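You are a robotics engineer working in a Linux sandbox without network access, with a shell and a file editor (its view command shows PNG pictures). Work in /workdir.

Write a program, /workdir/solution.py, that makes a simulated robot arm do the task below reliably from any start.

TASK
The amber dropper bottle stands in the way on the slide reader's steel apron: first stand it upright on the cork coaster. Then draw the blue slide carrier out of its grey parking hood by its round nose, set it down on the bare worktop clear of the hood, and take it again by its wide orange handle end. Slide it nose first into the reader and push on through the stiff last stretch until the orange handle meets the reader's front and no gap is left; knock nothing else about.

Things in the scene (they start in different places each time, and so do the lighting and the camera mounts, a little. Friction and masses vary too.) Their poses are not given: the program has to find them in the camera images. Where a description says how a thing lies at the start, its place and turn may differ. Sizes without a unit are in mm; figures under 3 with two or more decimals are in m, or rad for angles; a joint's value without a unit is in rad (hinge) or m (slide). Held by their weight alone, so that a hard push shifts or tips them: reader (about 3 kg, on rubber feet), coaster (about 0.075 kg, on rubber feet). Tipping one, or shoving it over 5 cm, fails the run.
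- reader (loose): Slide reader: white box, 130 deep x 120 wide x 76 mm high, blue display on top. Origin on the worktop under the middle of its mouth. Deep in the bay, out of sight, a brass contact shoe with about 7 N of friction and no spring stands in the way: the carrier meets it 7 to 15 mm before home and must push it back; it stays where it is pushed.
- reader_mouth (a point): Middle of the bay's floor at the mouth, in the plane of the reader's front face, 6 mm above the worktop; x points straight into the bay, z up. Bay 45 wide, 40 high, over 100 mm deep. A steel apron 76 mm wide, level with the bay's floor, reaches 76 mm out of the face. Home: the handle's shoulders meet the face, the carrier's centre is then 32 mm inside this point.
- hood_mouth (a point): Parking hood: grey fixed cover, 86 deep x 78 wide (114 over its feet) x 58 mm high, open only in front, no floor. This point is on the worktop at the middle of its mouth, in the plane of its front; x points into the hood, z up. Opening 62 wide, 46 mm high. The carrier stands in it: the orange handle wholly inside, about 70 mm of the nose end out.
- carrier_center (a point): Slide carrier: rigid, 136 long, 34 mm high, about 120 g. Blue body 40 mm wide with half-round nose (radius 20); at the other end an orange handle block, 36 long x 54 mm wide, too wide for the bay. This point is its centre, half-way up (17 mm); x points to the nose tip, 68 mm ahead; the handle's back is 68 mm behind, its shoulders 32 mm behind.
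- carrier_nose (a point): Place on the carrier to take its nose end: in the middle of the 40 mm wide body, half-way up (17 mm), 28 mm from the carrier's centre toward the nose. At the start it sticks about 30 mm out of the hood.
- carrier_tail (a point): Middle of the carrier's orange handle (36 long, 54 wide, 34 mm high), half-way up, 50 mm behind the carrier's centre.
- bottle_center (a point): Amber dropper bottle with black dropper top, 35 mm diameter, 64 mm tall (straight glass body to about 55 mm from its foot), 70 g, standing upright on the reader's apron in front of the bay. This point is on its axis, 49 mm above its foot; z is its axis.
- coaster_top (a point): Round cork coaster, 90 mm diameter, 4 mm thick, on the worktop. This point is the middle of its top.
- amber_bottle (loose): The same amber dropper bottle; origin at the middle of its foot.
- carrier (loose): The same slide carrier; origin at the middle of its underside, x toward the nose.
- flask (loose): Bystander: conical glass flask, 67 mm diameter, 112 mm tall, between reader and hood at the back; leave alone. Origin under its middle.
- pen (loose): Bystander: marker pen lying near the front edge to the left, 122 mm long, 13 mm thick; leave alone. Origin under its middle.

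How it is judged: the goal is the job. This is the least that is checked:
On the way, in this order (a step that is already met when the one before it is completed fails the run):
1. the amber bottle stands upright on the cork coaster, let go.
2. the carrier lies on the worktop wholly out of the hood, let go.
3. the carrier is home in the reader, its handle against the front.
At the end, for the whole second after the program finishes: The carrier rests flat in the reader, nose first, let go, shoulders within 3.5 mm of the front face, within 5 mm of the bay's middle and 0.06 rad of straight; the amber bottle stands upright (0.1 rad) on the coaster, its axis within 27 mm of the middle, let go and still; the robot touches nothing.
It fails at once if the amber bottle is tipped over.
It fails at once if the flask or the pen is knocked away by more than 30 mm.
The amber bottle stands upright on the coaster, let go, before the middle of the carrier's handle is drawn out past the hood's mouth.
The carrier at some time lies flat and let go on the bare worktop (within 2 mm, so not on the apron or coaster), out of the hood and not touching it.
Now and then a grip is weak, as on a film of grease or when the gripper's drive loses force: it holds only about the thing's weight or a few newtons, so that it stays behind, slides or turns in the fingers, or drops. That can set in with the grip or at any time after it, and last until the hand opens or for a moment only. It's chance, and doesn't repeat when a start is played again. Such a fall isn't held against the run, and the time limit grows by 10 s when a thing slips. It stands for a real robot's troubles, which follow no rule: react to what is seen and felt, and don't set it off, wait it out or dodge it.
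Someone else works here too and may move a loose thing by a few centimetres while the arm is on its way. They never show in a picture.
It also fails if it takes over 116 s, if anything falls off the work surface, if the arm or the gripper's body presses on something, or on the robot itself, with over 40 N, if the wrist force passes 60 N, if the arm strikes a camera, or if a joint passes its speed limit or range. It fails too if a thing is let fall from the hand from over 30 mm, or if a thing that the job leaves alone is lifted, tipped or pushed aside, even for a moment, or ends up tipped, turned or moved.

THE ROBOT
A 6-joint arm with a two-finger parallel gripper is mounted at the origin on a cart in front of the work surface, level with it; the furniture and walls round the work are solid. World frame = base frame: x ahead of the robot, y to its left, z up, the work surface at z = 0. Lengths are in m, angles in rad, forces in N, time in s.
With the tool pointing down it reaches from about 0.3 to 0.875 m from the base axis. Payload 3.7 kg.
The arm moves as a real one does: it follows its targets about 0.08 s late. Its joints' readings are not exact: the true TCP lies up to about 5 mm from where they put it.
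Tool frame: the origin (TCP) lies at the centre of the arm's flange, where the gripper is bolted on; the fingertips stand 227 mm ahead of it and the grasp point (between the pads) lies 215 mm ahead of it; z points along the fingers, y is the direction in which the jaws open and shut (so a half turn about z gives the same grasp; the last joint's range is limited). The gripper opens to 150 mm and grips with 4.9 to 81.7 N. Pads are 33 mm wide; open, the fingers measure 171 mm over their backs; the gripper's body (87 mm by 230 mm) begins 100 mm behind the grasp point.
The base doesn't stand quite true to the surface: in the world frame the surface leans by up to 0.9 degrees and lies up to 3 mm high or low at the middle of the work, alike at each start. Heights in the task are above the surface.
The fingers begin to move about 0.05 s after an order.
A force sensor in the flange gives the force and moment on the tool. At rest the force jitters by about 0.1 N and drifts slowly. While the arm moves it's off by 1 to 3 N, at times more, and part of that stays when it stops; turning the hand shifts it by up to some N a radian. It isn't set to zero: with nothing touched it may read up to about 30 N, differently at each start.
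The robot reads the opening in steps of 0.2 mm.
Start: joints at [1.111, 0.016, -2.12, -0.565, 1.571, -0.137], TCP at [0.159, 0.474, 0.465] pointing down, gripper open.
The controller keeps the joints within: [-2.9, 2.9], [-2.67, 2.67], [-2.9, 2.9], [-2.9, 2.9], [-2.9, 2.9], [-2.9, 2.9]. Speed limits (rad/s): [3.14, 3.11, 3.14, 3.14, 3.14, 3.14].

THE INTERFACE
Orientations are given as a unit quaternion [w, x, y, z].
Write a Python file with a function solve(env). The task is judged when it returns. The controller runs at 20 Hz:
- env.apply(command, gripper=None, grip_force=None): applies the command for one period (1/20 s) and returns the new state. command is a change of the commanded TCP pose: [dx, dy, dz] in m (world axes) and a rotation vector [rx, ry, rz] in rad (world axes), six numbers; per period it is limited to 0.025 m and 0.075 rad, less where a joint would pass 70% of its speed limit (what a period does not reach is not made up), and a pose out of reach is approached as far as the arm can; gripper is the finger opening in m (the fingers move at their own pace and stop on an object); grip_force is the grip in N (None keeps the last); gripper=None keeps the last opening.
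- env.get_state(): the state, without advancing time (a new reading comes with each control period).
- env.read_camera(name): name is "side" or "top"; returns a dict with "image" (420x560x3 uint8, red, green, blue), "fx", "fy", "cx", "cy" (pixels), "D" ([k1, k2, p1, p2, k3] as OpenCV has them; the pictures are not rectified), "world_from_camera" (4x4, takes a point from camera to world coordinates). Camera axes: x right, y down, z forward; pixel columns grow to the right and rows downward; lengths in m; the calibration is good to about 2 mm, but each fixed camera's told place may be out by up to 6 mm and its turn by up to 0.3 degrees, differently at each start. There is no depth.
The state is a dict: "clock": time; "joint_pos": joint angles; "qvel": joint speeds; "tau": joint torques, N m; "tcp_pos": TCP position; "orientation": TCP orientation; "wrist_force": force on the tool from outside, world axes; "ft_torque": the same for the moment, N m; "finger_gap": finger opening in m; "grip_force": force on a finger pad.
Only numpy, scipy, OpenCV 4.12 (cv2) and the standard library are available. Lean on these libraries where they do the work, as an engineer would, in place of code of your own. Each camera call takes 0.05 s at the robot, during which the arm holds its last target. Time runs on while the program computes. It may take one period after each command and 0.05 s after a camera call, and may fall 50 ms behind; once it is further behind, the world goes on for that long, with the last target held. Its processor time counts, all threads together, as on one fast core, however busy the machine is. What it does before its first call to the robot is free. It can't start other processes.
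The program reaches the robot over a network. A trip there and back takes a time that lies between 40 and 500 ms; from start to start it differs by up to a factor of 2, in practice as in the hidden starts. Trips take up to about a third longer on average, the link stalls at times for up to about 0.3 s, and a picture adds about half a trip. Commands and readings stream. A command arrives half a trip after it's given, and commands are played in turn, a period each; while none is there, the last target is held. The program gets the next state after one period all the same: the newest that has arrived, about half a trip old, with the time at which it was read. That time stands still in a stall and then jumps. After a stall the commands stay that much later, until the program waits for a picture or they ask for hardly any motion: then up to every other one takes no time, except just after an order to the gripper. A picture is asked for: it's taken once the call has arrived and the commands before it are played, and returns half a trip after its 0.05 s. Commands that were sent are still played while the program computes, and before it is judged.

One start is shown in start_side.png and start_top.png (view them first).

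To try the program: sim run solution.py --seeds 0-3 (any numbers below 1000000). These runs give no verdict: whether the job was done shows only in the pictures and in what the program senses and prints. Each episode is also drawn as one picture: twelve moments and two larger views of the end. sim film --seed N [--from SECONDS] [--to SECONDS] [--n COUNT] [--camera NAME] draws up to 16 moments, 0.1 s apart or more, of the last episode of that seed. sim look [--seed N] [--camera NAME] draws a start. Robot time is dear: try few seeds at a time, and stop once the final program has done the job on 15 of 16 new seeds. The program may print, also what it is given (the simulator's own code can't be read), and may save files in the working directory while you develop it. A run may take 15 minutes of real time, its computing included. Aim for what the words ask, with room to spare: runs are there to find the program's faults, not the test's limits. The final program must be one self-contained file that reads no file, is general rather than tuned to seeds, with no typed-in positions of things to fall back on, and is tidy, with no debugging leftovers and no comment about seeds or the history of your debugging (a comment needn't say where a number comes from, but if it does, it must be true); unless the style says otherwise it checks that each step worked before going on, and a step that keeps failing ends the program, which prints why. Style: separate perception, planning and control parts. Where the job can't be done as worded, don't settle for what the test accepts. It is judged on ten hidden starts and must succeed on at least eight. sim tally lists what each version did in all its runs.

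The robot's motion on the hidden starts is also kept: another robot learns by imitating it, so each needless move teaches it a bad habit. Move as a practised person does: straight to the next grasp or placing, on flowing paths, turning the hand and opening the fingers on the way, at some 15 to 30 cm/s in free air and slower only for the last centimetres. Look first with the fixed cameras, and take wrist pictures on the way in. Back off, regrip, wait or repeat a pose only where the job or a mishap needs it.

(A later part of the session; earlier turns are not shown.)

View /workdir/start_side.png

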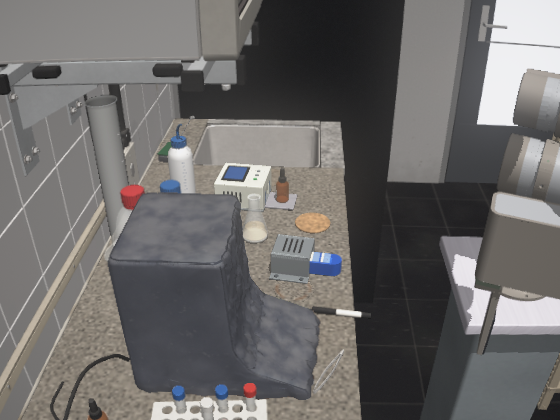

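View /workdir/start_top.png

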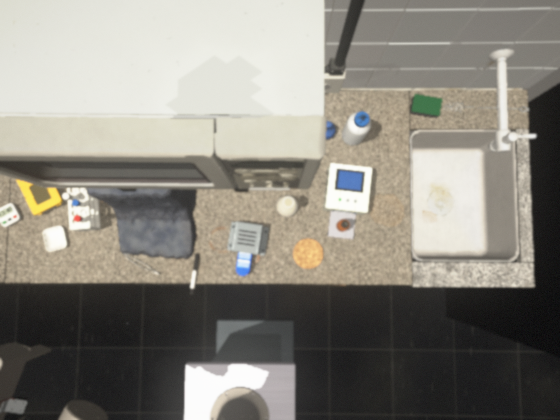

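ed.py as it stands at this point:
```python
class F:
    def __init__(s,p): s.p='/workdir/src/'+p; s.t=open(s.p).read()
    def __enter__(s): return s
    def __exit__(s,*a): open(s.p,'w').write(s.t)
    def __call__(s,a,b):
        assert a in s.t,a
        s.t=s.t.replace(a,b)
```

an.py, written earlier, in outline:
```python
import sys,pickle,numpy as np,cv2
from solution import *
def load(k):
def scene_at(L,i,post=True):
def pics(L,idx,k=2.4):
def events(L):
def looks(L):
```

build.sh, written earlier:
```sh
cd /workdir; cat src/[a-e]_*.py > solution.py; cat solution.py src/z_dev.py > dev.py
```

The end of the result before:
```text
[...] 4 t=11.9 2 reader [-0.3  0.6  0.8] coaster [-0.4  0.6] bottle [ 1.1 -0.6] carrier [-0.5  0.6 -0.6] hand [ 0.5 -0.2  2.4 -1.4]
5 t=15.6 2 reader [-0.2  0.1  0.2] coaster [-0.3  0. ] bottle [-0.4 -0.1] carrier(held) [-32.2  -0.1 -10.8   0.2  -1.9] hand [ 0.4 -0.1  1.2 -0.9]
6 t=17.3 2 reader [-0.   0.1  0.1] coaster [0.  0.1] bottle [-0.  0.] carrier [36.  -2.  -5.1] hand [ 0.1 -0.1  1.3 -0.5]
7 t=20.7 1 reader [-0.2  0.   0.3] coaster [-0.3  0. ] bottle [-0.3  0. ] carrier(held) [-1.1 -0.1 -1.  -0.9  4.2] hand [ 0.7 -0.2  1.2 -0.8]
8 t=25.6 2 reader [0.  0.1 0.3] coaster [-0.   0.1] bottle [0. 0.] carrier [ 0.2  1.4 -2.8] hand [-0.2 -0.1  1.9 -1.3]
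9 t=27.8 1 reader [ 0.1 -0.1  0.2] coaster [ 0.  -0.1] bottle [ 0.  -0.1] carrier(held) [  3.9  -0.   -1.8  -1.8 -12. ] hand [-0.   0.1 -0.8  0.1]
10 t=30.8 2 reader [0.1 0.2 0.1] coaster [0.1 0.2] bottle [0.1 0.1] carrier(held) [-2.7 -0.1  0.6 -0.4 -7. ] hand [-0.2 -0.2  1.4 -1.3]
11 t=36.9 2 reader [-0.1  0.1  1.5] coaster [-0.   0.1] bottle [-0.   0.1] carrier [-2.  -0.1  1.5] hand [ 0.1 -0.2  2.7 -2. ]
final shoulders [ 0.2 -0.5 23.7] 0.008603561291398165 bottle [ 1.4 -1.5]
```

```bash
cd /workdir && python3 - <<'E'
from ed import F
with F('e_job.py') as r:
    r('''        self.arm.follow([shifted(pose, up=max(0.11 - pose[2], 0)), away], 0.24)''','''        self.arm.follow([shifted(pose + 0.08 * (away - pose), up=max(0.10 - pose[2], 0)), away], 0.24)''')
E
sh build.sh; cat src/e_job.py; awk 'length>120' solution.py | wc -l; for n in $(grep -oP '^(?:def |class )?\K[A-Za-z_]+(?=\(|:| =)' solution.py | sort -u); do c=$(grep -cw $n solution.py); [ $c -lt 2 ] && echo unused $n; done; for n in $(grep -oP '^    def \K\w+' solution.py | sort -u); do c=$(grep -cw $n solution.py); [ $c -lt 2 ] && echo unused $n; done
```

View /workdir/pics/film_52_3.png

```text

# ======================================================================================
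# The job
# ======================================================================================

BOTH = ("side", "top")
SIDE = ("side",)
LOOSE = ("reader", "coaster", "bottle", "carrier")
TRIES = 5
HOVER = 0.0015          # above its place, from where a thing is felt down
SHOE_ZONE = 0.020       # before home, within which the contact shoe resists


class Job:
    """Runs whichever step is still open, checks it, and recovers from mishaps."""

    def __init__(self, env):
        self.arm = Arm(env)
        self.scene = Scene()
        self.grasp = None           # how the hand holds something now
        self.in_hand = None         # that thing's pose in the hand's frame
        self.unparked = False
        self.seated = False         # the handle was felt to meet the reader's front
        self.looks = 0

    # ---- what has been achieved ---------------------------------------------------------

    def bottle_on_coaster(self):
        offset = np.linalg.norm(self.scene["bottle"][:2] - self.scene["coaster"][:2])
        return offset < 0.018

    def carrier_depth_in(self, name):
        """How far the carrier reaches past the reader's or the hood's mouth."""
        points = to_local(self.scene[name], to_worktop(self.scene["carrier"], UNDERSIDES["carrier"]))
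        return points[(np.abs(points[:, 1]) < 0.035) & (points[:, 0] < 0.11), 0].max(initial=-np.inf)

    def carrier_lies_free(self):
        below = self.scene.support(to_worktop(self.scene["carrier"], UNDERSIDES["carrier"]))
        return not below.any() and self.carrier_depth_in("hood") < -0.004

    def carrier_home(self):
        carrier, reader = self.scene["carrier"], self.scene["reader"]
        ahead, left, _ = to_local(reader, to_worktop(carrier, [CARRIER_SHOULDER, 0.0, 0.017]))
        return self.seated and -0.0025 < ahead < 0.005 and abs(left) < 0.005 and abs(wrap(carrier[3] - reader[3])) < 0.06

    # ---- looking ------------------------------------------------------------------------

    def held_pose(self):
        return np.r_[to_worktop(self.arm.pose, self.in_hand[:3]), self.arm.pose[3] + self.in_hand[3], self.in_hand[4]]

    def note_hold(self):
        """Note where the held thing is seen to be in the hand; the fingers centre and straighten it."""
        pose = self.scene[self.grasp.thing]
        ahead, _, up = to_local(self.arm.pose, pose[:3])
        self.in_hand = np.array([ahead, 0.0, up, np.pi * round((pose[3] - self.arm.pose[3]) / np.pi), pose[4]])

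    def take_pictures(self, cameras):
        self.scene.show(self.arm.shoot(cameras), np.r_[self.arm.pose, self.arm.lean], self.arm.gap)

    def look(self, cameras=BOTH, **searches):
        """Bring the scene up to date: things may have been moved, or have slipped in the hand.

        A thing named in `searches` is found afresh by the function given for it.
        """
        scene, held = self.scene, self.grasp and self.grasp.thing
        self.take_pictures(cameras)
        if held:
            scene.place(held, self.held_pose())
        for name in LOOSE:
            if name == held:
                scene.find_in_hand(held, self.held_pose(), self.arm.pose)
            elif name in searches:
                searches[name]()
            else:
                scene.track(name)
            if name == "coaster":
                scene.discount_cork()
        scene.refine(scene.known, (4, 3, 2) if self.looks else (7, 5, 3, 2))
        self.looks += 1

    def holds_well(self, cameras):
        """Look, and tell whether the held thing has neither slid down nor swung."""
        expected, before = self.held_pose(), self.in_hand
        self.look(cameras)
        self.note_hold()
        underside = UNDERSIDES[self.grasp.thing]
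        sag = (to_worktop(expected, underside) - to_worktop(self.held_pose(), underside))[:, 2].max()
        if sag < 0.006:             # then the grasp tells its height better than the picture
            self.in_hand[[2, 4]] = before[[2, 4]]
        return sag < 0.006

    def check_grip(self):
        if self.arm.grip_is_weak() or not self.holds_well(SIDE):
            raise Mishap(f"the {self.grasp.thing} is slipping in the fingers")

    # ---- moving -------------------------------------------------------------------------

    def travel(self, goal, lean):
        """Bring the open hand to a pose, clear of everything."""
        arm = self.arm
        arm.follow(plan_route(Terrain(self.scene), arm.pose, goal, arm.opening, leans=(arm.lean, lean))[0], FREE_SPEED)

    def loaded_route(self, goal):
        """The terrain, the way to a hand pose, and the held thing's underside in the hand's frame."""
        arm, terrain = self.arm, Terrain(self.scene, self.grasp.thing)
        load = to_local(arm.pose, to_worktop(self.held_pose(), UNDERSIDES[self.grasp.thing]))
        return terrain, plan_route(terrain, arm.pose, goal, self.grasp.width, load, (arm.lean, arm.lean))[0], load

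    def carry(self, target, landing=0.0, checked=False):
        """Carry the held thing to the hand pose that `target` gives.

        The grip is checked by eye before a slip could do harm, and whenever something is felt.
        """
        for _ in range(TRIES):
            terrain, way, load = self.loaded_route(target())
            stretch = plan_grip_check(terrain, way, load, checked)
            try:
                if stretch is None:
                    self.arm.follow(way, CARRY_SPEED, 0.012, landing, mind_grip=True)
                    return
                self.arm.follow(stretch, CARRY_SPEED, mind_grip=True)
            except Doubt as doubt:
                print(f"carry: {doubt}")
            self.check_grip()
            checked = True
        raise Mishap(f"the {self.grasp.thing} does not get to its place")

    def hand_for(self, pose, near_yaw):
        """The hand pose that brings the held thing to the given pose."""
        yaw = near_yaw + wrap(pose[3] - self.in_hand[3] - near_yaw)
        return np.r_[pose[:3] - rotation(yaw) @ self.in_hand[:3], yaw]

    def standing_height(self):
        """The hand's height with the held thing standing on the worktop, and the fingertips clear of it."""
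        return max(to_local(self.held_pose(), self.arm.pose[:3])[2], 0.004 - hand_probes(0.0, self.arm.lean)[:, 2].min())

    def pick(self, grasp, target, hover):
        """Come above a grasp, look once more, go down and take it. `target` gives the hand pose."""
        arm = self.arm

        def plan():
            pose, angle = plan_lean(Terrain(self.scene, grasp.thing), target(), grasp.opening)
            if not has_room(pose, angle):
                raise Mishap(f"there is no room for the hand at the {grasp.thing}")
            return pose, angle

        def has_room(poses, angle):
            return Terrain(self.scene, grasp.thing, caution=0.0).has_room(poses, grasp.opening, angle).all()

        arm.opening = grasp.opening
        goal, lean = plan()
        _, left, up = to_local(arm.pose, goal[:3])
        straddles = abs(left) < 0.006 and abs(up) < 0.025 and abs(goal[3] - arm.pose[3]) < 0.08
        if straddles and has_room(np.linspace(arm.pose, goal, 6)[1:], lean):
            arm.follow([np.r_[goal, lean]], 0.18, slow_end=0.008)
        else:
            for _ in range(3):
                self.travel(shifted(goal, up=hover), lean)
                self.look()
                goal, lean = plan()
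                if np.linalg.norm(goal[:2] - arm.pose[:2]) < 0.015 and abs(goal[3] - arm.pose[3]) < 0.3:
                    break
            else:
                raise Mishap(f"the {grasp.thing} does not stay in one place")
            if grasp.thing == "carrier" and not self.bottle_on_coaster():
                raise Mishap("the bottle is no longer on the coaster")
            arm.follow([np.r_[shifted(goal, up=0.75 * hover), lean], goal], 0.15, slow_end=0.012)
        arm.take(grasp)
        self.grasp = grasp
        self.note_hold()

    def let_go(self):
        name = self.grasp.thing
        self.scene.place(name, self.scene.settled(name, self.held_pose()), (0.004, 0.0015, 0.001, 0.015, 0.004))
        self.arm.release(self.grasp.opening)
        self.grasp = None

    def withdraw(self):
        """Lift the open hand away, far enough for both cameras to see what it left."""
        pose = self.arm.pose
        reach = np.linalg.norm(pose[:2])
        away = np.r_[pose[:2] * max(reach - 0.11, 0.33) / reach, max(0.14, pose[2]), pose[3]]
        self.arm.follow([shifted(pose + 0.08 * (away - pose), up=max(0.10 - pose[2], 0)), away], 0.24)

    # ---- the three steps ----------------------------------------------------------------

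    def move_bottle(self):
        scene, arm = self.scene, self.arm

        def target():
            return plan_bottle_pose(Terrain(scene, "bottle", caution=0.7), scene["bottle"][:3], scene["reader"][3])

        def above_coaster():
            foot = np.r_[scene["coaster"][:2], COASTER_TOP + HOVER]
            yaw = plan_bottle_pose(Terrain(scene, "bottle"), foot, wanted_yaw)[3]
            return self.hand_for(np.r_[foot, yaw + self.in_hand[3]], yaw)

        self.pick(BOTTLE_GRASP, target, hover=0.085)
        wanted_yaw = (arm.pose[3] + scene["hood"][3]) / 2
        self.carry(above_coaster, landing=0.002)
        arm.touch_down(arm.pose[2] - 0.0055)
        self.let_go()

    def unpark_carrier(self):
        scene, arm = self.scene, self.arm

        def target():
            return grasp_pose(scene["carrier"], NOSE_GRASP, arm.pose[3])

        self.pick(NOSE_GRASP, target, hover=0.065)
        distance = self.carrier_depth_in("hood") + 0.016
        if distance > 0:
            arm.follow([shifted(arm.pose, up=0.004)], NEAR_SPEED)
            stuck = arm.slide(-heading(scene["hood"][3]), distance, lambda _: 0.11, lambda _, force: force > 15, rise=0.006)
            if stuck is not None:
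                raise Mishap("the carrier sticks in the hood")
            self.check_grip()
            if self.carrier_depth_in("hood") > -0.008:
                raise Mishap("the carrier has stayed behind in the hood")
        goal = self.resting_pose(onward=1.0)
        self.carry(lambda: goal, landing=0.002, checked=distance > 0)
        self.leave_carrier()
        if not self.unparked:
            raise Mishap("the carrier does not lie free on the worktop")

    def resting_pose(self, onward):
        """The hand pose with the carrier level and just above a free place on the worktop."""
        arm, held = self.arm, self.held_pose()
        lever = to_local(held, arm.pose[:3])
        level = np.r_[arm.pose[:3] - rotation(held[3]) @ lever, held[3], 0.0]
        goal = plan_rest(Terrain(self.scene, "carrier"), arm.pose, arm.lean, level,
                         carrier_in_reader(self.scene["reader"], -ENTRY_GAP), onward)
        goal[2] = self.standing_height() + HOVER
        return goal

    def leave_carrier(self):
        """Set the carrier on the worktop just below it, let go, and see whether it lies free."""
        self.arm.touch_down(min(self.arm.pose[2], self.grasp.up + PAD_HALF_WIDTH * abs(self.arm.lean)) - 0.003)
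        self.let_go()
        self.look()
        self.unparked = self.carrier_lies_free()

    def load_carrier(self):
        scene, arm = self.scene, self.arm

        def entry(gap=ENTRY_GAP):
            return carrier_in_reader(scene["reader"], -gap)

        def target():
            take = grasp_pose(scene["carrier"], HANDLE_GRASP, arm.pose[3])
            return plan_handovers(take[None], scene["carrier"][3], entry())[0][0]

        if self.carrier_depth_in("reader") < 0.0:
            room = Terrain(scene, "carrier", caution=0.0).has_room(target(), HANDLE_GRASP.opening)
            if not room or abs(scene["carrier"][4]) > 0.02:
                self.unparked = False       # it has to be laid down properly first
                return
        self.pick(HANDLE_GRASP, target, hover=0.05)
        if self.carrier_depth_in("reader") < 0.0:
            final_yaw = plan_handovers(arm.pose[None], scene["carrier"][3], entry())[1][0, 3]
            for attempt in range(3):
                self.carry(lambda: self.hand_for(entry(), final_yaw), checked=attempt > 0)
                if not self.holds_well(BOTH):
                    raise Mishap("the carrier has slipped in the fingers")
                goal = self.hand_for(entry(), final_yaw)
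                if np.linalg.norm(goal[:2] - arm.pose[:2]) < 0.012:
                    break
            else:
                raise Mishap("the reader does not stay in one place")
            self.push_home(self.hand_for(entry(ENTRY_GAP - 0.008), final_yaw))
        else:
            arm.follow([shifted(arm.pose, up=ENTRY_LIFT / 2)], NEAR_SPEED)
            self.push_home(arm.pose)
        self.let_go()
        self.withdraw()
        self.look(carrier=scene.find_in_bay)
        if not self.carrier_home():
            raise Mishap("a gap is left between the handle and the reader")

    def push_home(self, start):
        """Slide the carrier in from the hand pose `start`, until the handle is felt to meet the front."""
        arm, reader, overtravel = self.arm, self.scene["reader"], 0.008
        inward = heading(reader[3])
        depth = to_local(reader, to_worktop(self.held_pose(), [CARRIER_TIP, 0.0, 0.0]))[0]
        felt = [0.0]

        def speed_at(to_go):
            return np.interp(to_go - overtravel, [0.0015, 0.005, 0.017, 0.030, 0.070, 0.085],
                             [0.005, 0.018, 0.024, 0.09, 0.09, 0.04])

        def blocked(left, resistance):
            """The reader slides under little more than the shoe's friction, so at home a small rise counts."""
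            if left - overtravel < SHOE_ZONE and arm.grip_is_weak():
                return True
            if left - overtravel < 0.0025:
                return resistance > max(10.0, np.median(felt[-5:]) + 2.5)
            felt.append(resistance)
            return resistance > (13.0 if left - overtravel < SHOE_ZONE else 7.0)

        short_by = arm.slide(inward, HOME_DEPTH - depth + overtravel, speed_at, blocked, line_up=start - arm.pose)
        self.scene.place("reader", reader, (0.002, 0.0015, 0.001, 0.01, 0.002))     # it may have been nudged
        if short_by is not None and short_by - overtravel >= SHOE_ZONE:
            arm.slide(-inward, HOME_DEPTH + ENTRY_GAP + overtravel - short_by, lambda _: 0.06, lambda _, force: force > 20)
            raise Mishap("the carrier jams on its way into the reader")
        self.seated = -arm.force()[:2] @ inward > 5.0 and not arm.grip_is_weak()

    # ---- mishaps ------------------------------------------------------------------------

    def recover(self):
        """Leave the held thing standing safely and seen, so that the step can start afresh."""
        scene, arm = self.scene, self.arm
        if not self.grasp:
            return
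        name = self.grasp.thing
        if name == "carrier" and not arm.lost_grip():
            self.look()
            self.note_hold()
        held = self.held_pose()
        if arm.lost_grip():
            self.let_go()
            self.withdraw()
            self.look(**{name: lambda: scene.find_near(name, held[:2])})
        elif name == "bottle":
            self.put_down_at(plan_footing(scene, held))
        elif (max(self.carrier_depth_in("hood"), self.carrier_depth_in("reader")) > -0.006
              or (abs(held[4]) < 0.5 and can_rest_below(Terrain(scene, name, caution=0.3), held))):
            self.put_down_at(held)
        else:
            self.lay_down_elsewhere()
        self.unparked = self.unparked or self.carrier_lies_free()

    def put_down_at(self, pose):
        """Lower the held thing, without lifting it, to a place at or next to where it hangs."""
        arm, pose = self.arm, self.scene.settled(self.grasp.thing, pose)
        x, y, _, yaw = self.hand_for(pose, arm.pose[3])
        lowest = min(pose[2] + self.standing_height() + 0.001, arm.pose[2])
        arm.follow([[x, y, arm.pose[2], yaw], [x, y, lowest, yaw]], NEAR_SPEED, landing=0.010)
        self.let_go()
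        self.look()

    def lay_down_elsewhere(self):
        """Lay a slipped carrier on the nearest free worktop; its low end lands first."""
        arm, held, goal = self.arm, self.held_pose(), self.resting_pose(onward=0.1)
        lever = to_local(held, arm.pose[:3])
        radius, yaw = lever - [np.sign(held[4]) * CARRIER_TIP, 0, 0], goal[3] + self.in_hand[3]
        swing = [goal + np.r_[(rotation(yaw, pitch) - rotation(yaw)) @ radius, 0] for pitch in np.linspace(held[4], 0, 8)]
        arm.follow([*self.loaded_route(swing[0])[1], *swing[1:]], CARRY_SPEED,
                   slow_end=0.015 + np.linalg.norm(swing[-1] - swing[0]), landing=swing[0][2] - goal[2] + 0.010)
        self.in_hand = np.r_[-rotation(self.in_hand[3]) @ lever, self.in_hand[3], 0.0]
        self.leave_carrier()

    def next_step(self):
        if not self.bottle_on_coaster():
            return self.move_bottle
        if not self.unparked:
            return self.unpark_carrier
        if not self.carrier_home():
            return self.load_carrier
        return None

    def run(self):
        self.take_pictures(BOTH)
        self.scene.survey()
        tries = Counter()
        while step := self.next_step():
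            tries[step] += 1
            if tries[step] > TRIES:
                raise Failure(f"{step.__name__} did not work in {TRIES} tries")
            for action in (step, self.recover, self.recover, self.recover):
                try:
                    action()
                    break
                except Mishap as mishap:
                    print(f"{action.__name__}: {mishap}")
            else:
                raise Failure("one mishap follows another")


def solve(env):
    try:
        Job(env).run()
        print("Done: the bottle is on the coaster and the carrier is home.")
    except Failure as failure:
        print(f"Stopped: {failure}.")
8
unused Parts
unused __getitem__
```

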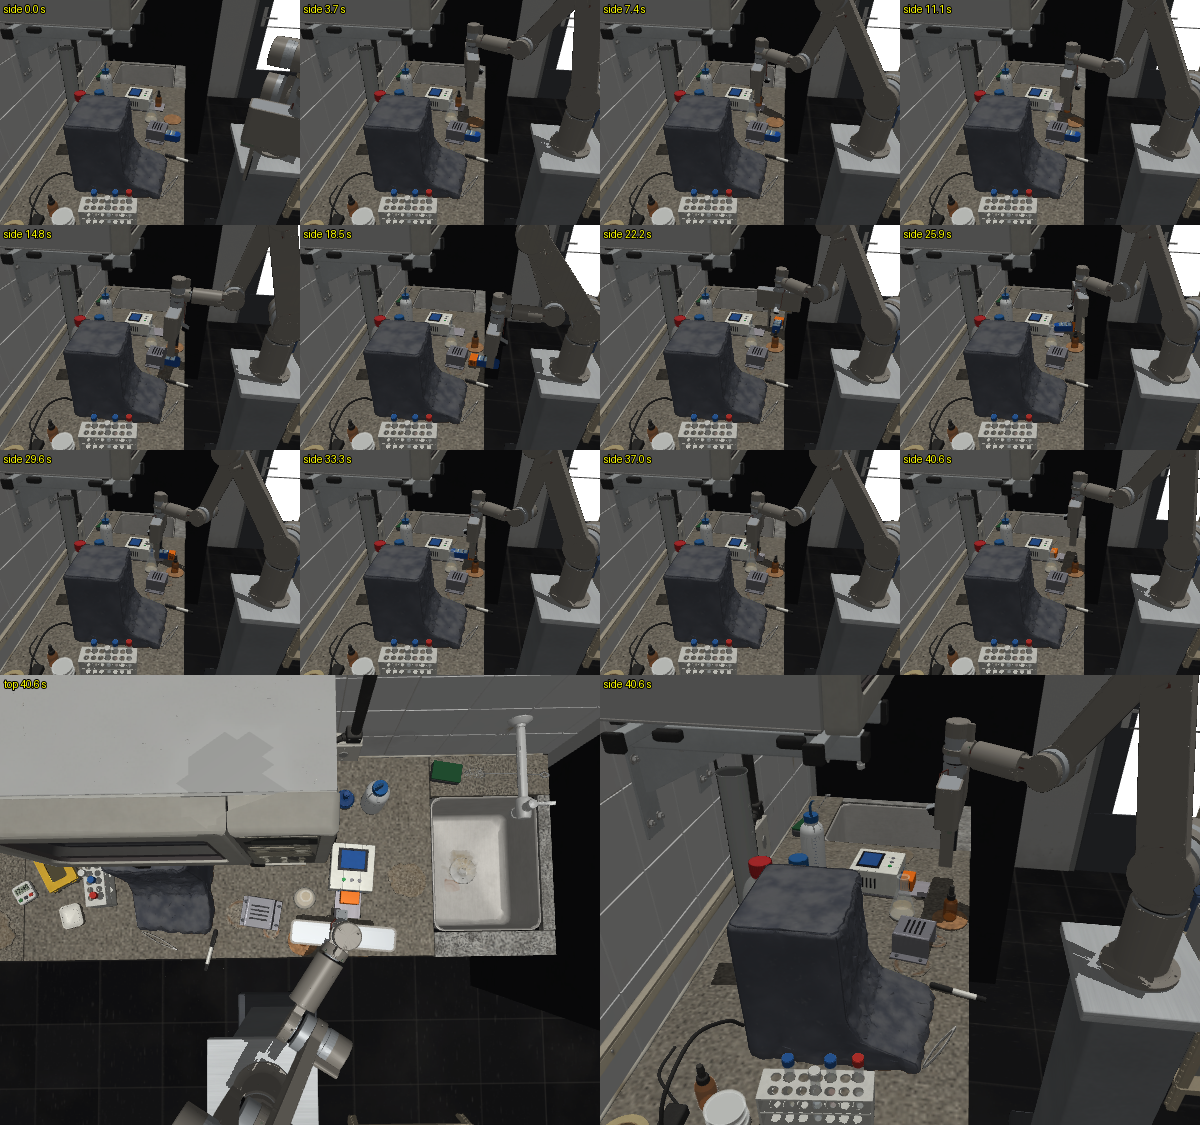

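```bash
cd /workdir && python3 - <<'E'
from ed import F
with F('e_job.py') as r:
    r('up=max(0.10 - pose[2], 0)','up=max(0.12 - pose[2], 0)')
    r('''        return self.seated and -0.0025 < ahead < 0.005 and abs(left) < 0.005 and abs(wrap(carrier[3] - reader[3])) < 0.06
''','''        straight = abs(left) < 0.005 and abs(wrap(carrier[3] - reader[3])) < 0.06
        return self.seated and straight and -0.0025 < ahead < 0.005
''')
    r('''        return max(to_local(self.held_pose(), self.arm.pose[:3])[2], 0.004 - hand_probes(0.0, self.arm.lean)[:, 2].min())
''','''        fingertips = hand_probes(0.0, self.arm.lean)[:, 2].min()
        return max(to_local(self.held_pose(), self.arm.pose[:3])[2], 0.004 - fingertips)
''')
    r('''            stuck = arm.slide(-heading(scene["hood"][3]), distance, lambda _: 0.11, lambda _, force: force > 15, rise=0.006)
            if stuck is not None:
''','''            outward = -heading(scene["hood"][3])
            if arm.slide(outward, distance, lambda _: 0.11, lambda _, force: force > 15.0, rise=0.006) is not None:
''')
    r('''            arm.slide(-inward, HOME_DEPTH + ENTRY_GAP + overtravel - short_by, lambda _: 0.06, lambda _, force: force > 20)
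''','''            way_back = HOME_DEPTH + ENTRY_GAP + overtravel - short_by
            arm.slide(-inward, way_back, lambda _: NEAR_SPEED, lambda _, force: force > 20.0)
''')
    r('''@ radius, 0] for pitch in np.linspace(held[4], 0, 8)]''','''@ radius, 0]
                 for pitch in np.linspace(held[4], 0, 8)]''')
with F('c_plan.py') as r:
    r('''        cost += onward * plan_route(terrain, retakes[k], entries[k], HANDLE_GRASP.width, to_local(retakes[k], underside))[1]
''','''        cost += onward * plan_route(terrain, retakes[k], entries[k], HANDLE_GRASP.width,
                                    to_local(retakes[k], underside))[1]
''')
    r('''        alike = (np.linalg.norm(rests[:, :2] - rests[k, :2], axis=1) < 0.05) & (np.abs(rests[:, 3] - rests[k, 3]) < 0.6)
        rough[alike] = np.inf
''','''        apart = rests - rests[k]
        rough[(np.linalg.norm(apart[:, :2], axis=1) < 0.05) & (np.abs(apart[:, 3]) < 0.6)] = np.inf
''')
    r('''

HOME_DEPTH = CARRIER_TIP - CARRIER_SHOULDER

''','\n')
    r('''in
ENTRY_LIFT = 0.003      # of the carrier above the bay's floor while it slides in
''','''in
ENTRY_LIFT = 0.003      # of the carrier above the bay's floor while it slides in
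HOME_DEPTH = CARRIER_TIP - CARRIER_SHOULDER
''')
with F('b_perc.py') as r:
    r('''            amber[(picture.cover(self.bodies(["coaster"]), 2) > 0) & (amber > low) & (amber < 0.26)] = (2 * low + high) / 3
''','''            on_coaster = picture.cover(self.bodies(["coaster"]), 2) > 0
            amber[on_coaster & (amber > low) & (amber < 0.26)] = (2 * low + high) / 3
''')
E
sh build.sh; awk 'length>120{print FILENAME":"FNR": "$0}' src/[a-e]*.py; python3 -m pyflakes solution.py; grep -n -B3 -A3 "^class Terrain" solution.py; sim run dev.py --seeds 100-103
```

```text
src/b_perc.py:182:                 total -= cv2.matchTemplate(np.maximum(vote, 0), rim, cv2.TM_CCORR) * float(0.6 * inside.sum() / rim.sum())
620-    return shifted(reader, depth - CARRIER_TIP, up=APRON_TOP + ENTRY_LIFT - reader[2])[:4]
621-
622-
623:class Terrain:
624-    """Height map of everything to be avoided, widened by a safety margin.
625-
626-    A second map tells how much harm a load would do if it slipped there.
seed 100: ran (32.52 s, 2.81 s of it while the program computed)
  peaks (forces smoothed over 0.04 s; joint_speed as a share of its limit): {'wrist_N': 12.39, 'joint_speed': 0.43}
  printed:
    log 42354607
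    Done: the bottle is on the coaster and the carrier is home.
seed 101: ran (32.89 s, 3.45 s of it while the program computed)
  peaks (forces smoothed over 0.04 s; joint_speed as a share of its limit): {'wrist_N': 12.28, 'joint_speed': 0.37}
  printed:
    log 43491424
    Done: the bottle is on the coaster and the carrier is home.
seed 102: ran (32.92 s, 3.45 s of it while the program computed)
  peaks (forces smoothed over 0.04 s; joint_speed as a share of its limit): {'wrist_N': 13.73, 'joint_speed': 0.42}; upsets: ['coaster was moved 26 mm at 4.2 s']
  printed:
    log 46086484
    Done: the bottle is on the coaster and the carrier is home.
seed 103: ran (35.61 s, 3.57 s of it while the program computed)
  peaks (forces smoothed over 0.04 s; joint_speed as a share of its limit): {'wrist_N': 14.2, 'joint_speed': 0.36}; upsets: ['coaster was moved 18 mm at 4.6 s']
  printed:
    log 44075034
    Done: the bottle is on the coaster and the carrier is home.
seed 100 drawn, picture: /workdir/pics/film_56_100.png
seed 101 drawn, picture: /workdir/pics/film_56_101.png
seed 102 drawn, picture: /workdir/pics/film_56_102.png
seed 103 drawn, picture: /workdir/pics/film_56_103.png
4 run
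```

```bash
cd /workdir && cat > t5.py <<'E'
from an import *
for k in sys.argv[1:]:
    L=load(k);S=L['steps'];s=k+' '
    for n,t0,t1,i0,i1,p,r in L['ev']:
        if n=='follow': s+='F%.1f(z%d) '%(t1-t0,max(x[0][2] for x in S[i0:i1])*1e3)
        elif n=='look': s+='L '
        elif n=='slide': s+='S%s '%('' if r is None else round(r*1e3,1))
        else: s+=n[:3]+' '
    print(s)
    sc=Scene();sc.state=L['looks'][1]['post'];a={n:sc[n]-np.r_[sc['hood'][:2],0,0,0] for n in LOOSE};sc.state=L['looks'][-1]['post']
    print('   shoulders',to_local(sc['reader'],to_worktop(sc['carrier'],[-.032,0,.017]))*1e3,'bottle',(sc['bottle']-sc['coaster'])[:2]*1e3,'moved',[(n,((sc[n]-np.r_[sc['hood'][:2],0,0,0]-a[n])*1e3)[[0,1,3]]) for n in('reader','coaster')])
E
python3 t5.py 42354607 43491424 46086484 44075034
cat > ends.py <<'E'
import sys,cv2,numpy as np,glob,os
out=[]
for s in sys.argv[1:]:
    f=max(glob.glob(f'pics/film_*_{s}.png'),key=os.path.getmtime);im=cv2.imread(f)
    a=cv2.resize(im[800:990,180:440],None,fx=1.6,fy=1.6,interpolation=cv2.INTER_CUBIC);b=cv2.resize(im[825:1015,810:1010],None,fx=1.6,fy=1.6,interpolation=cv2.INTER_CUBIC)
    t=np.hstack([a,b]);cv2.putText(t,s,(5,22),0,.8,(0,255,255),2);out.append(t)
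if len(out)%2: out.append(out[0]*0)
cv2.imwrite('v.png',np.vstack([np.hstack(out[i:i+2]) for i in range(0,len(out),2)]))
E
python3 ends.py 100 101 102 103
```

View /workdir/v.png

```text
42354607 F4.4(z252) L F1.2(z126) tak F0.2(z55) L F1.0(z55) L F1.1(z53) tou rel F1.2(z87) L F1.1(z85) tak F0.2(z24) S L F2.3(z35) tou rel L F1.1(z21) tak F1.2(z38) L F1.5(z38) L S8.1 rel F1.2(z140) L 
   shoulders [ 1.6 -0.8 24.2] bottle [ 2.  -3.9] moved [('reader', array([ 0.3, -0.1, -1.4])), ('coaster', array([-0. ,  0.1,  4.6]))]
43491424 F4.5(z252) L F1.3(z126) tak F0.2(z55) L F1.4(z55) L F1.1(z53) tou rel F1.3(z87) L F1.1(z85) tak F0.2(z24) S L F2.0(z35) tou rel L F1.1(z21) tak F1.5(z38) L F1.2(z38) L S9.0 rel F1.2(z140) L 
   shoulders [ 0.2 -0.5 24.1] bottle [ 1.3 -3.1] moved [('reader', array([ 0.2, -0.1, -0. ])), ('coaster', array([0. , 0.1, 5.9]))]
46086484 F4.1(z252) L F1.4(z126) tak F0.2(z55) L F1.4(z55) L F1.1(z53) tou rel F1.0(z85) L F1.1(z85) tak F0.2(z24) S L F2.3(z35) tou rel L F1.1(z21) tak F1.4(z38) L F1.3(z38) L S8.7 rel F1.2(z140) L 
   shoulders [ 0.2 -0.4 23.7] bottle [ 1.6 -0.4] moved [('reader', array([0.3, 0.6, 0.1])), ('coaster', array([ 0.2,  0.4, -1.7]))]
44075034 F4.8(z252) L F1.3(z126) tak F0.2(z55) L F1.3(z55) L F1.1(z53) tou rel F1.5(z118) L F1.1(z85) tak F0.2(z24) S L F2.2(z35) tou rel L F1.1(z21) tak F1.3(z38) L F1.2(z38) L S9.3 rel F1.2(z140) L 
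   shoulders [-0.2  0.  24.2] bottle [1.7 0.2] moved [('reader', array([1.4, 0.1, 1.5])), ('coaster', array([  0. ,   0.3, -13.9]))]
```

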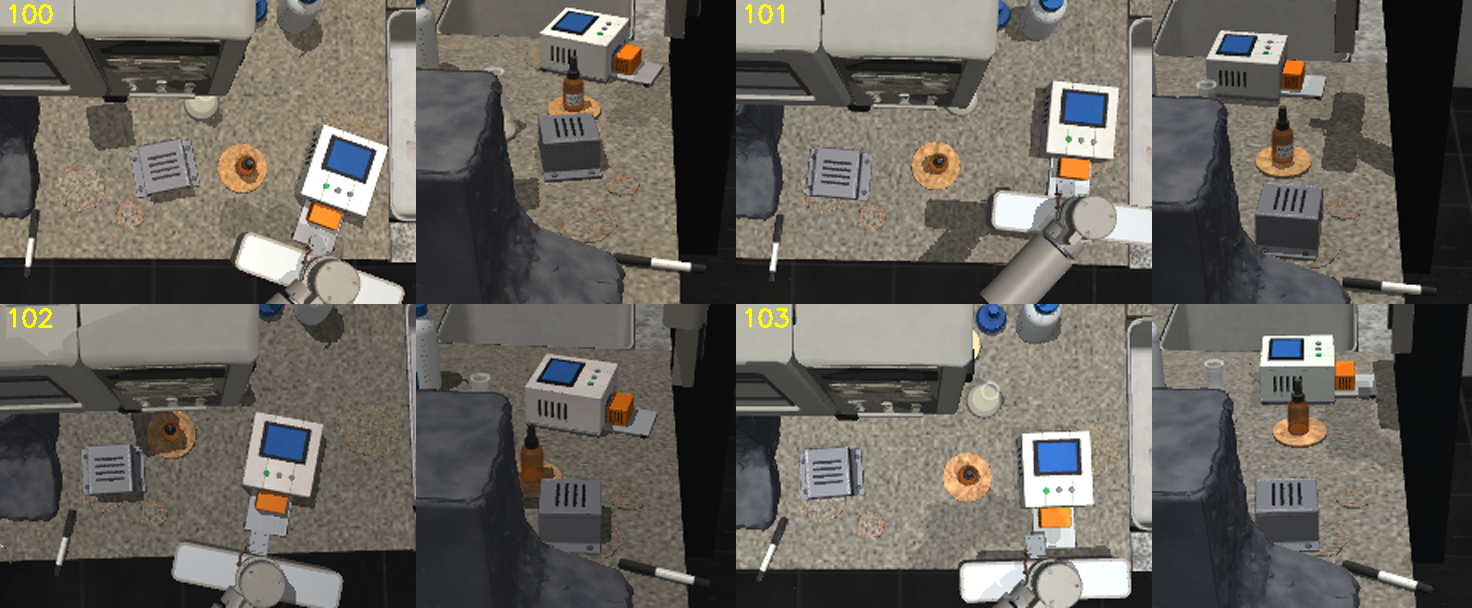

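```bash
cd /workdir && python3 - <<'E'
from ed import F
with F('b_perc.py') as r:
    r('''                total -= cv2.matchTemplate(np.maximum(vote, 0), rim, cv2.TM_CCORR) * float(0.6 * inside.sum() / rim.sum())
''','''                rim_weight = float(0.6 * inside.sum() / rim.sum())
                total -= rim_weight * cv2.matchTemplate(np.maximum(vote, 0), rim, cv2.TM_CCORR)
''')
E
sh build.sh; md5sum solution.py; sim run solution.py --seeds 200-203; sim run solution.py --seeds 204-207; python3 ends.py 200 201 202 203 204 205 206 207
```

View /workdir/v.png

```text
248c38294a34ecbc8a5684b1c3b7e553  solution.py
seed 200: ran (34.93 s, 3.27 s of it while the program computed)
  peaks (forces smoothed over 0.04 s; joint_speed as a share of its limit): {'wrist_N': 14.32, 'joint_speed': 0.42}
  printed:
    Done: the bottle is on the coaster and the carrier is home.
seed 201: ran (33.43 s, 3.17 s of it while the program computed)
  peaks (forces smoothed over 0.04 s; joint_speed as a share of its limit): {'wrist_N': 13.92, 'joint_speed': 0.38}
  printed:
    Done: the bottle is on the coaster and the carrier is home.
seed 202: ran (33.15 s, 3.12 s of it while the program computed)
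  peaks (forces smoothed over 0.04 s; joint_speed as a share of its limit): {'wrist_N': 12.02, 'joint_speed': 0.41}
  printed:
    Done: the bottle is on the coaster and the carrier is home.
seed 203: ran (33.82 s, 3.65 s of it while the program computed)
  peaks (forces smoothed over 0.04 s; joint_speed as a share of its limit): {'wrist_N': 14.4, 'joint_speed': 0.39}; upsets: ['coaster was moved 23 mm at 4.8 s']
  printed:
    Done: the bottle is on the coaster and the carrier is home.
seed 200 drawn, picture: /workdir/pics/film_60_200.png
seed 201 drawn, picture: /workdir/pics/film_60_201.png
seed 202 drawn, picture: /workdir/pics/film_60_202.png
seed 203 drawn, picture: /workdir/pics/film_60_203.png
4 run
seed 204: ran (32.07 s, 3.08 s of it while the program computed)
  peaks (forces smoothed over 0.04 s; joint_speed as a share of its limit): {'wrist_N': 13.49, 'joint_speed': 0.44}
  printed:
    Done: the bottle is on the coaster and the carrier is home.
seed 205: ran (36.07 s, 2.93 s of it while the program computed)
  peaks (forces smoothed over 0.04 s; joint_speed as a share of its limit): {'wrist_N': 11.53, 'joint_speed': 0.44}; upsets: ['coaster was moved 21 mm at 3.5 s']
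  printed:
    Done: the bottle is on the coaster and the carrier is home.
seed 206: ran (34.54 s, 2.45 s of it while the program computed)
  peaks (forces smoothed over 0.04 s; joint_speed as a share of its limit): {'wrist_N': 15.02, 'joint_speed': 0.4}; upsets: ['coaster was moved 22 mm at 9.1 s']
  printed:
    Done: the bottle is on the coaster and the carrier is home.
seed 207: ran (37.53 s, 5.2 s of it while the program computed)
  peaks (forces smoothed over 0.04 s; joint_speed as a share of its limit): {'wrist_N': 12.31, 'joint_speed': 0.47}; upsets: ['coaster was moved 16 mm at 3.2 s']
  printed:
    load_carrier: the carrier is slipping in the fingers
    Done: the bottle is on the coaster and the carrier is home.
seed 204 drawn, picture: /workdir/pics/film_64_204.png
seed 205 drawn, picture: /workdir/pics/film_64_205.png
seed 206 drawn, picture: /workdir/pics/film_64_206.png
seed 207 drawn, picture: /workdir/pics/film_64_207.png
4 run
```

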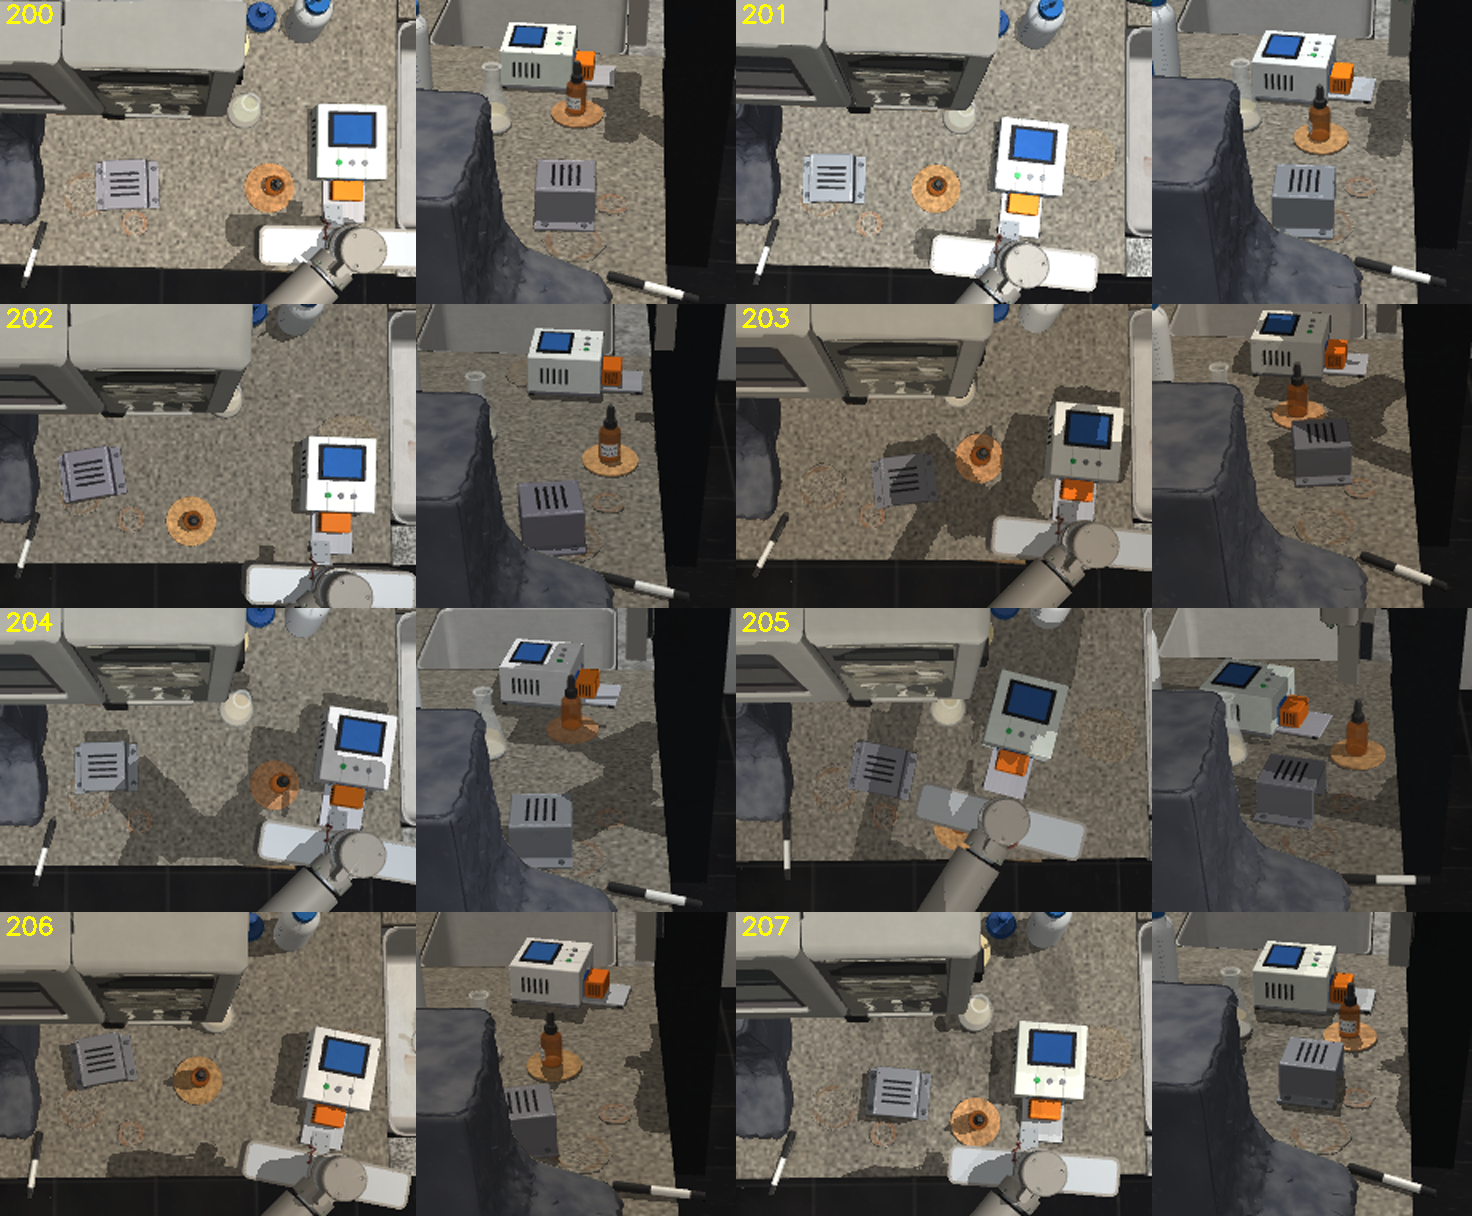

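```bash
cd /workdir && sim film --seed 207 --from 21 --to 31 --n 16 --camera side; sim run solution.py --seeds 208-211; sim run solution.py --seeds 212-215; python3 ends.py 208 209 210 211 212 213 214 215
```

View /workdir/v.png

```text
picture: /workdir/pics/part_0_207.png
seed 208: ran (23.02 s, 1.48 s of it while the program computed)
  peaks (forces smoothed over 0.04 s; joint_speed as a share of its limit): {'wrist_N': 32.86, 'joint_speed': 0.32}
  printed:
    unpark_carrier: the hand met something on its way
    unpark_carrier: the fingers did not close firmly on the carrier
    unpark_carrier: the fingers did not close firmly on the carrier
    unpark_carrier: the fingers did not close firmly on the carrier
    unpark_carrier: the fingers did not close firmly on the carrier
    Stopped: unpark_carrier did not work in 5 tries.
seed 209: ran (51.05 s, 9.97 s of it while the program computed)
  peaks (forces smoothed over 0.04 s; joint_speed as a share of its limit): {'wrist_N': 16.61, 'joint_speed': 0.53}
  printed:
    load_carrier: the carrier is slipping in the fingers
    load_carrier: the carrier is slipping in the fingers
    load_carrier: the carrier is slipping in the fingers
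    load_carrier: the carrier is slipping in the fingers
    load_carrier: the carrier is slipping in the fingers
    Stopped: load_carrier did not work in 5 tries.
seed 210: ran (35.63 s, 3.95 s of it while the program computed)
  peaks (forces smoothed over 0.04 s; joint_speed as a share of its limit): {'wrist_N': 13.67, 'joint_speed': 0.42}; upsets: ['coaster was moved 23 mm at 4.3 s']
  printed:
    Done: the bottle is on the coaster and the carrier is home.
seed 211: ran (34.59 s, 3.49 s of it while the program computed)
  peaks (forces smoothed over 0.04 s; joint_speed as a share of its limit): {'wrist_N': 13.54, 'joint_speed': 0.34}; upsets: ['coaster was moved 22 mm at 3.7 s']
  printed:
    Done: the bottle is on the coaster and the carrier is home.
seed 208 drawn, picture: /workdir/pics/film_68_208.png
seed 209 drawn, picture: /workdir/pics/film_68_209.png
seed 210 drawn, picture: /workdir/pics/film_68_210.png
seed 211 drawn, picture: /workdir/pics/film_68_211.png
4 run
seed 212: ran (32.52 s, 3.44 s of it while the program computed)
  peaks (forces smoothed over 0.04 s; joint_speed as a share of its limit): {'wrist_N': 13.22, 'joint_speed': 0.45}
  printed:
    Done: the bottle is on the coaster and the carrier is home.
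seed 213: ran (34.49 s, 3.5 s of it while the program computed)
  peaks (forces smoothed over 0.04 s; joint_speed as a share of its limit): {'wrist_N': 14.64, 'joint_speed': 0.39}
  printed:
    Done: the bottle is on the coaster and the carrier is home.
seed 214: ran (37.56 s, 4.06 s of it while the program computed)
  peaks (forces smoothed over 0.04 s; joint_speed as a share of its limit): {'wrist_N': 16.8, 'joint_speed': 0.37}; upsets: ['coaster was moved 24 mm at 4.0 s']
  printed:
    Done: the bottle is on the coaster and the carrier is home.
seed 215: ran (35.31 s, 4.09 s of it while the program computed)
  peaks (forces smoothed over 0.04 s; joint_speed as a share of its limit): {'wrist_N': 13.2, 'joint_speed': 0.47}; upsets: ['coaster was moved 25 mm at 3.5 s']
  printed:
    Done: the bottle is on the coaster and the carrier is home.
seed 212 drawn, picture: /workdir/pics/film_72_212.png
seed 213 drawn, picture: /workdir/pics/film_72_213.png
seed 214 drawn, picture: /workdir/pics/film_72_214.png
seed 215 drawn, picture: /workdir/pics/film_72_215.png
4 run
```

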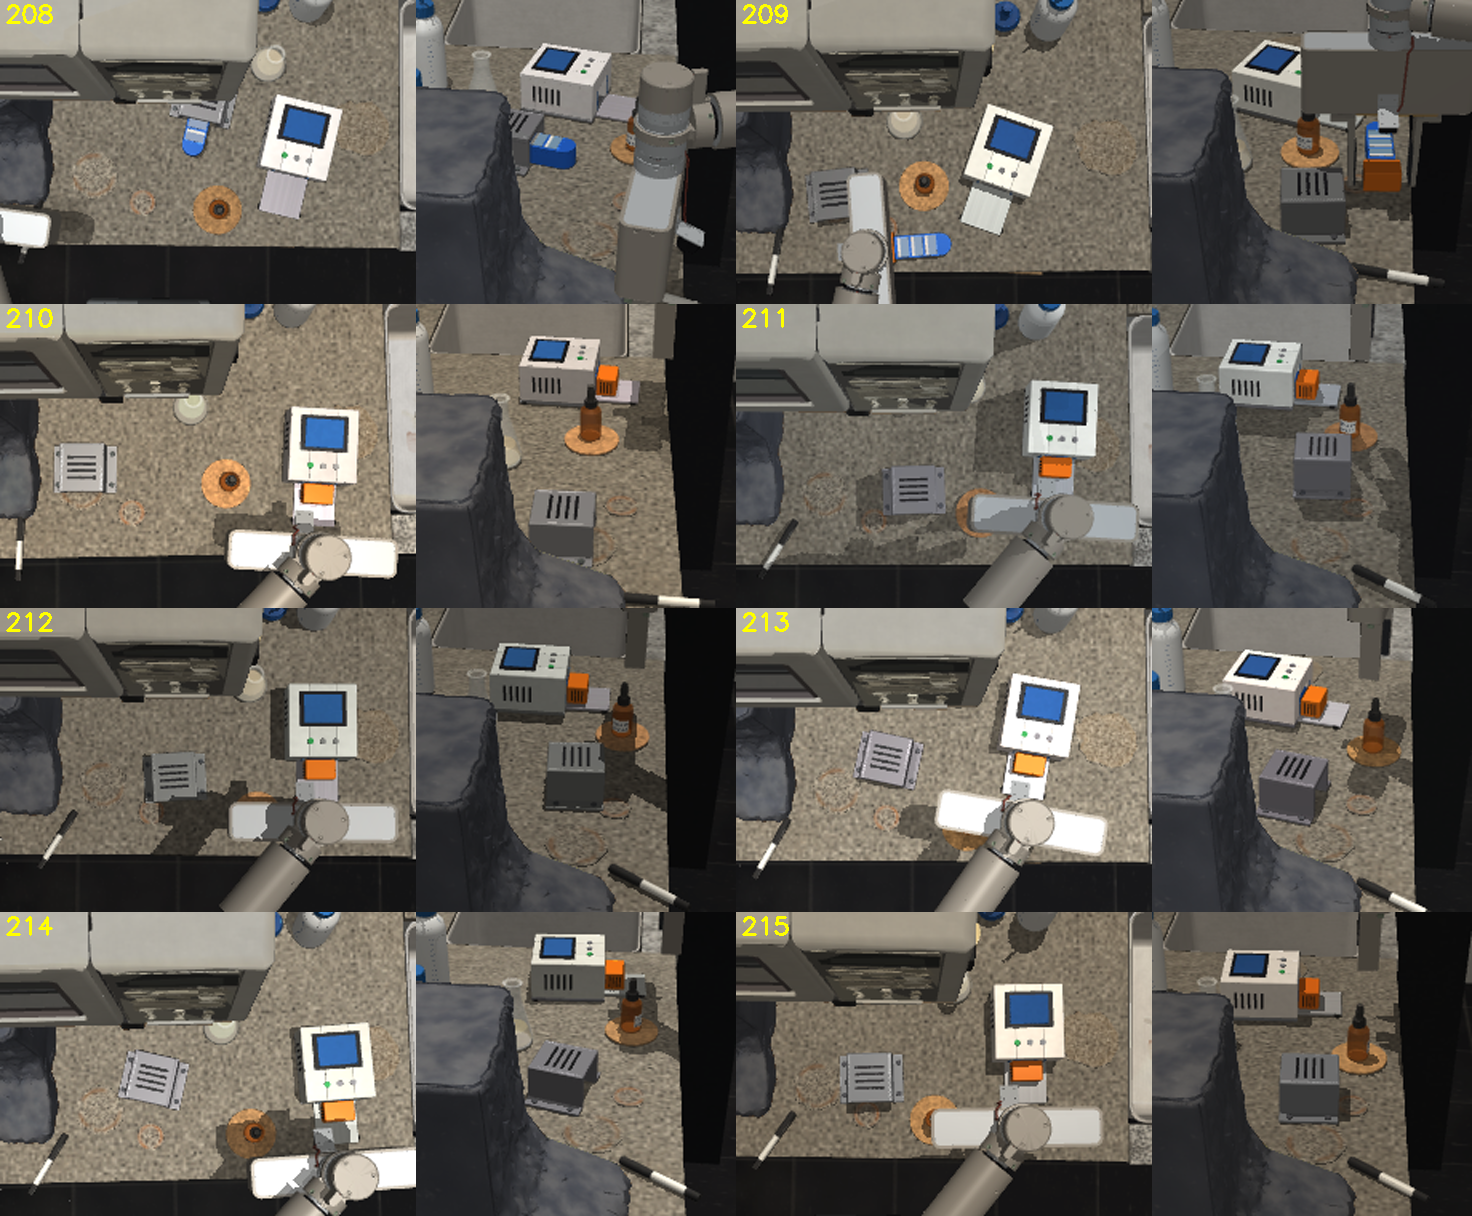

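```bash
cd /workdir && sim run dev.py --seeds 208,209; cat tplan.py | head -40; sim look --seed 208 --camera top; ls data | head -50
```

```text
seed 208: ran (22.51 s, 0.95 s of it while the program computed)
  peaks (forces smoothed over 0.04 s; joint_speed as a share of its limit): {'wrist_N': 31.17, 'joint_speed': 0.32}
  printed:
    log 46061916
    unpark_carrier: the hand met something on its way
    unpark_carrier: the fingers did not close firmly on the carrier
    unpark_carrier: the fingers did not close firmly on the carrier
    unpark_carrier: the fingers did not close firmly on the carrier
    unpark_carrier: the fingers did not close firmly on the carrier
    Stopped: unpark_carrier did not work in 5 tries.
seed 209: ran (48.99 s, 7.88 s of it while the program computed)
  peaks (forces smoothed over 0.04 s; joint_speed as a share of its limit): {'wrist_N': 16.13, 'joint_speed': 0.53}
  printed:
    log 42967353
    load_carrier: the carrier is slipping in the fingers
    load_carrier: the carrier is slipping in the fingers
    load_carrier: the carrier is slipping in the fingers
    load_carrier: the carrier is slipping in the fingers
    load_carrier: the carrier is slipping in the fingers
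    Stopped: load_carrier did not work in 5 tries.
seed 208 drawn, picture: /workdir/pics/film_74_208.png
seed 209 drawn, picture: /workdir/pics/film_74_209.png
2 run
import solution,time,sys,util
from solution import *
solution.DEBUG=True
np.set_printoptions(precision=2,suppress=True,linewidth=200)
ims=[]
def px(P): P=np.asarray(P);return np.c_[(.25-P[:,1])/.0015,(.75-P[:,0])/.0015].astype(np.int32)
for d in util.load():
    shots={n:d[n][0] for n in('side','top')}
    sc=Scene();sc.show(shots,np.array([.158,.474,.25,1.25,0]),.15);sc.survey()
    im=util.ortho(shots['top'],0,x0=.25,x1=.75)
    sc.place('bottle',np.r_[sc['coaster'][:2],.004,0]);cv2.circle(im,tuple(px([sc['coaster']])[0].tolist()),12,(90,30,0),-1)
    hand,lean=plan_lean(Terrain(sc,'carrier'),grasp_pose(sc['carrier'],NOSE_GRASP,0),.076);print('lean %.2f'%lean,end=' ');c=sc['carrier']
    dist=to_local(sc['hood'],to_worktop(c,UNDERSIDES['carrier']))[:,0].max()+.016
    mv=np.r_[-heading(sc['hood'][3])*dist,.01];hand[:3]+=mv;c[:3]+=mv
    t=time.process_time();T=Terrain(sc,'carrier');e=carrier_in_reader(sc['reader'],-ENTRY_GAP)
    put=plan_rest(T,hand,lean,c,e);t=time.process_time()-t
    load=to_local(hand,to_worktop(c,UNDERSIDES['carrier']));w1,c1=plan_route(T,hand,put,.04,load,(lean,lean))
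    rest=np.r_[to_worktop(put,to_local(hand,c[:3])),c[3]+put[3]-hand[3],0]
    take=grasp_pose(rest,HANDLE_GRASP,put[3]);re,en,_=plan_handovers(take[None],rest[3],e)
    load2=to_local(re[0],to_worktop(rest,UNDERSIDES['carrier']));w2,c2=plan_route(T,shifted(re[0],up=.015),en[0],.054,load2)
    im[...,2][cv2.resize(T.height[int((.25-.05)/.003):int((.75-.05)/.003),int(.2/.003):int(.95/.003)][::-1,::-1],im.shape[1::-1])>.1]=255
    for w,l,col in((w1,load,(255,0,0)),(w2,load2,(0,160,0))):
        for p in w[1::7]: cv2.polylines(im,[px(to_worktop(p[:4],l))],True,col,1,cv2.LINE_AA)
        cv2.polylines(im,[px(w)],False,col,2)
    cv2.polylines(im,[px(to_worktop(rest,UNDERSIDES['carrier']))],True,(255,255,0),2)
    s='z %d %d flip %.0f c %.1f %.1f'%(w1[:,2].max()*1e3-21,w2[:,2].max()*1e3-21,re[0,3]-put[3],c1,c2);print(s,'t%.2f'%t)
    cv2.putText(im,'%d '%len(ims)+s,(5,322),0,.7,(255,255,0),2);ims.append(im)
while len(ims)%4: ims.append(im*0)
cv2.imwrite('v.png',np.vstack([np.hstack(ims[i:i+4]) for i in range(0,len(ims),4)])[...,::-1])
picture: /workdir/pics/look_2.png
ex.pkl
g0.pkl
g1.pkl
h42859320.pkl
h42992472.pkl
h43096043.pkl
h43103144.pkl
h43220407.pkl
h43480266.pkl
h43551645.pkl
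h43872963.pkl
h44059678.pkl
h44352868.pkl
h45494509.pkl
h45590384.pkl
h45600916.pkl
h45688052.pkl
r42354607.pkl
r42859320.pkl
r42967353.pkl
r42992472.pkl
r43096043.pkl
r43103144.pkl
r43220407.pkl
r43491424.pkl
r43872963.pkl
r44059678.pkl
r44075034.pkl
r44352868.pkl
r45465195.pkl
r45482487.pkl
r45590384.pkl
r45600916.pkl
r45688052.pkl
r46061916.pkl
r46086484.pkl
```

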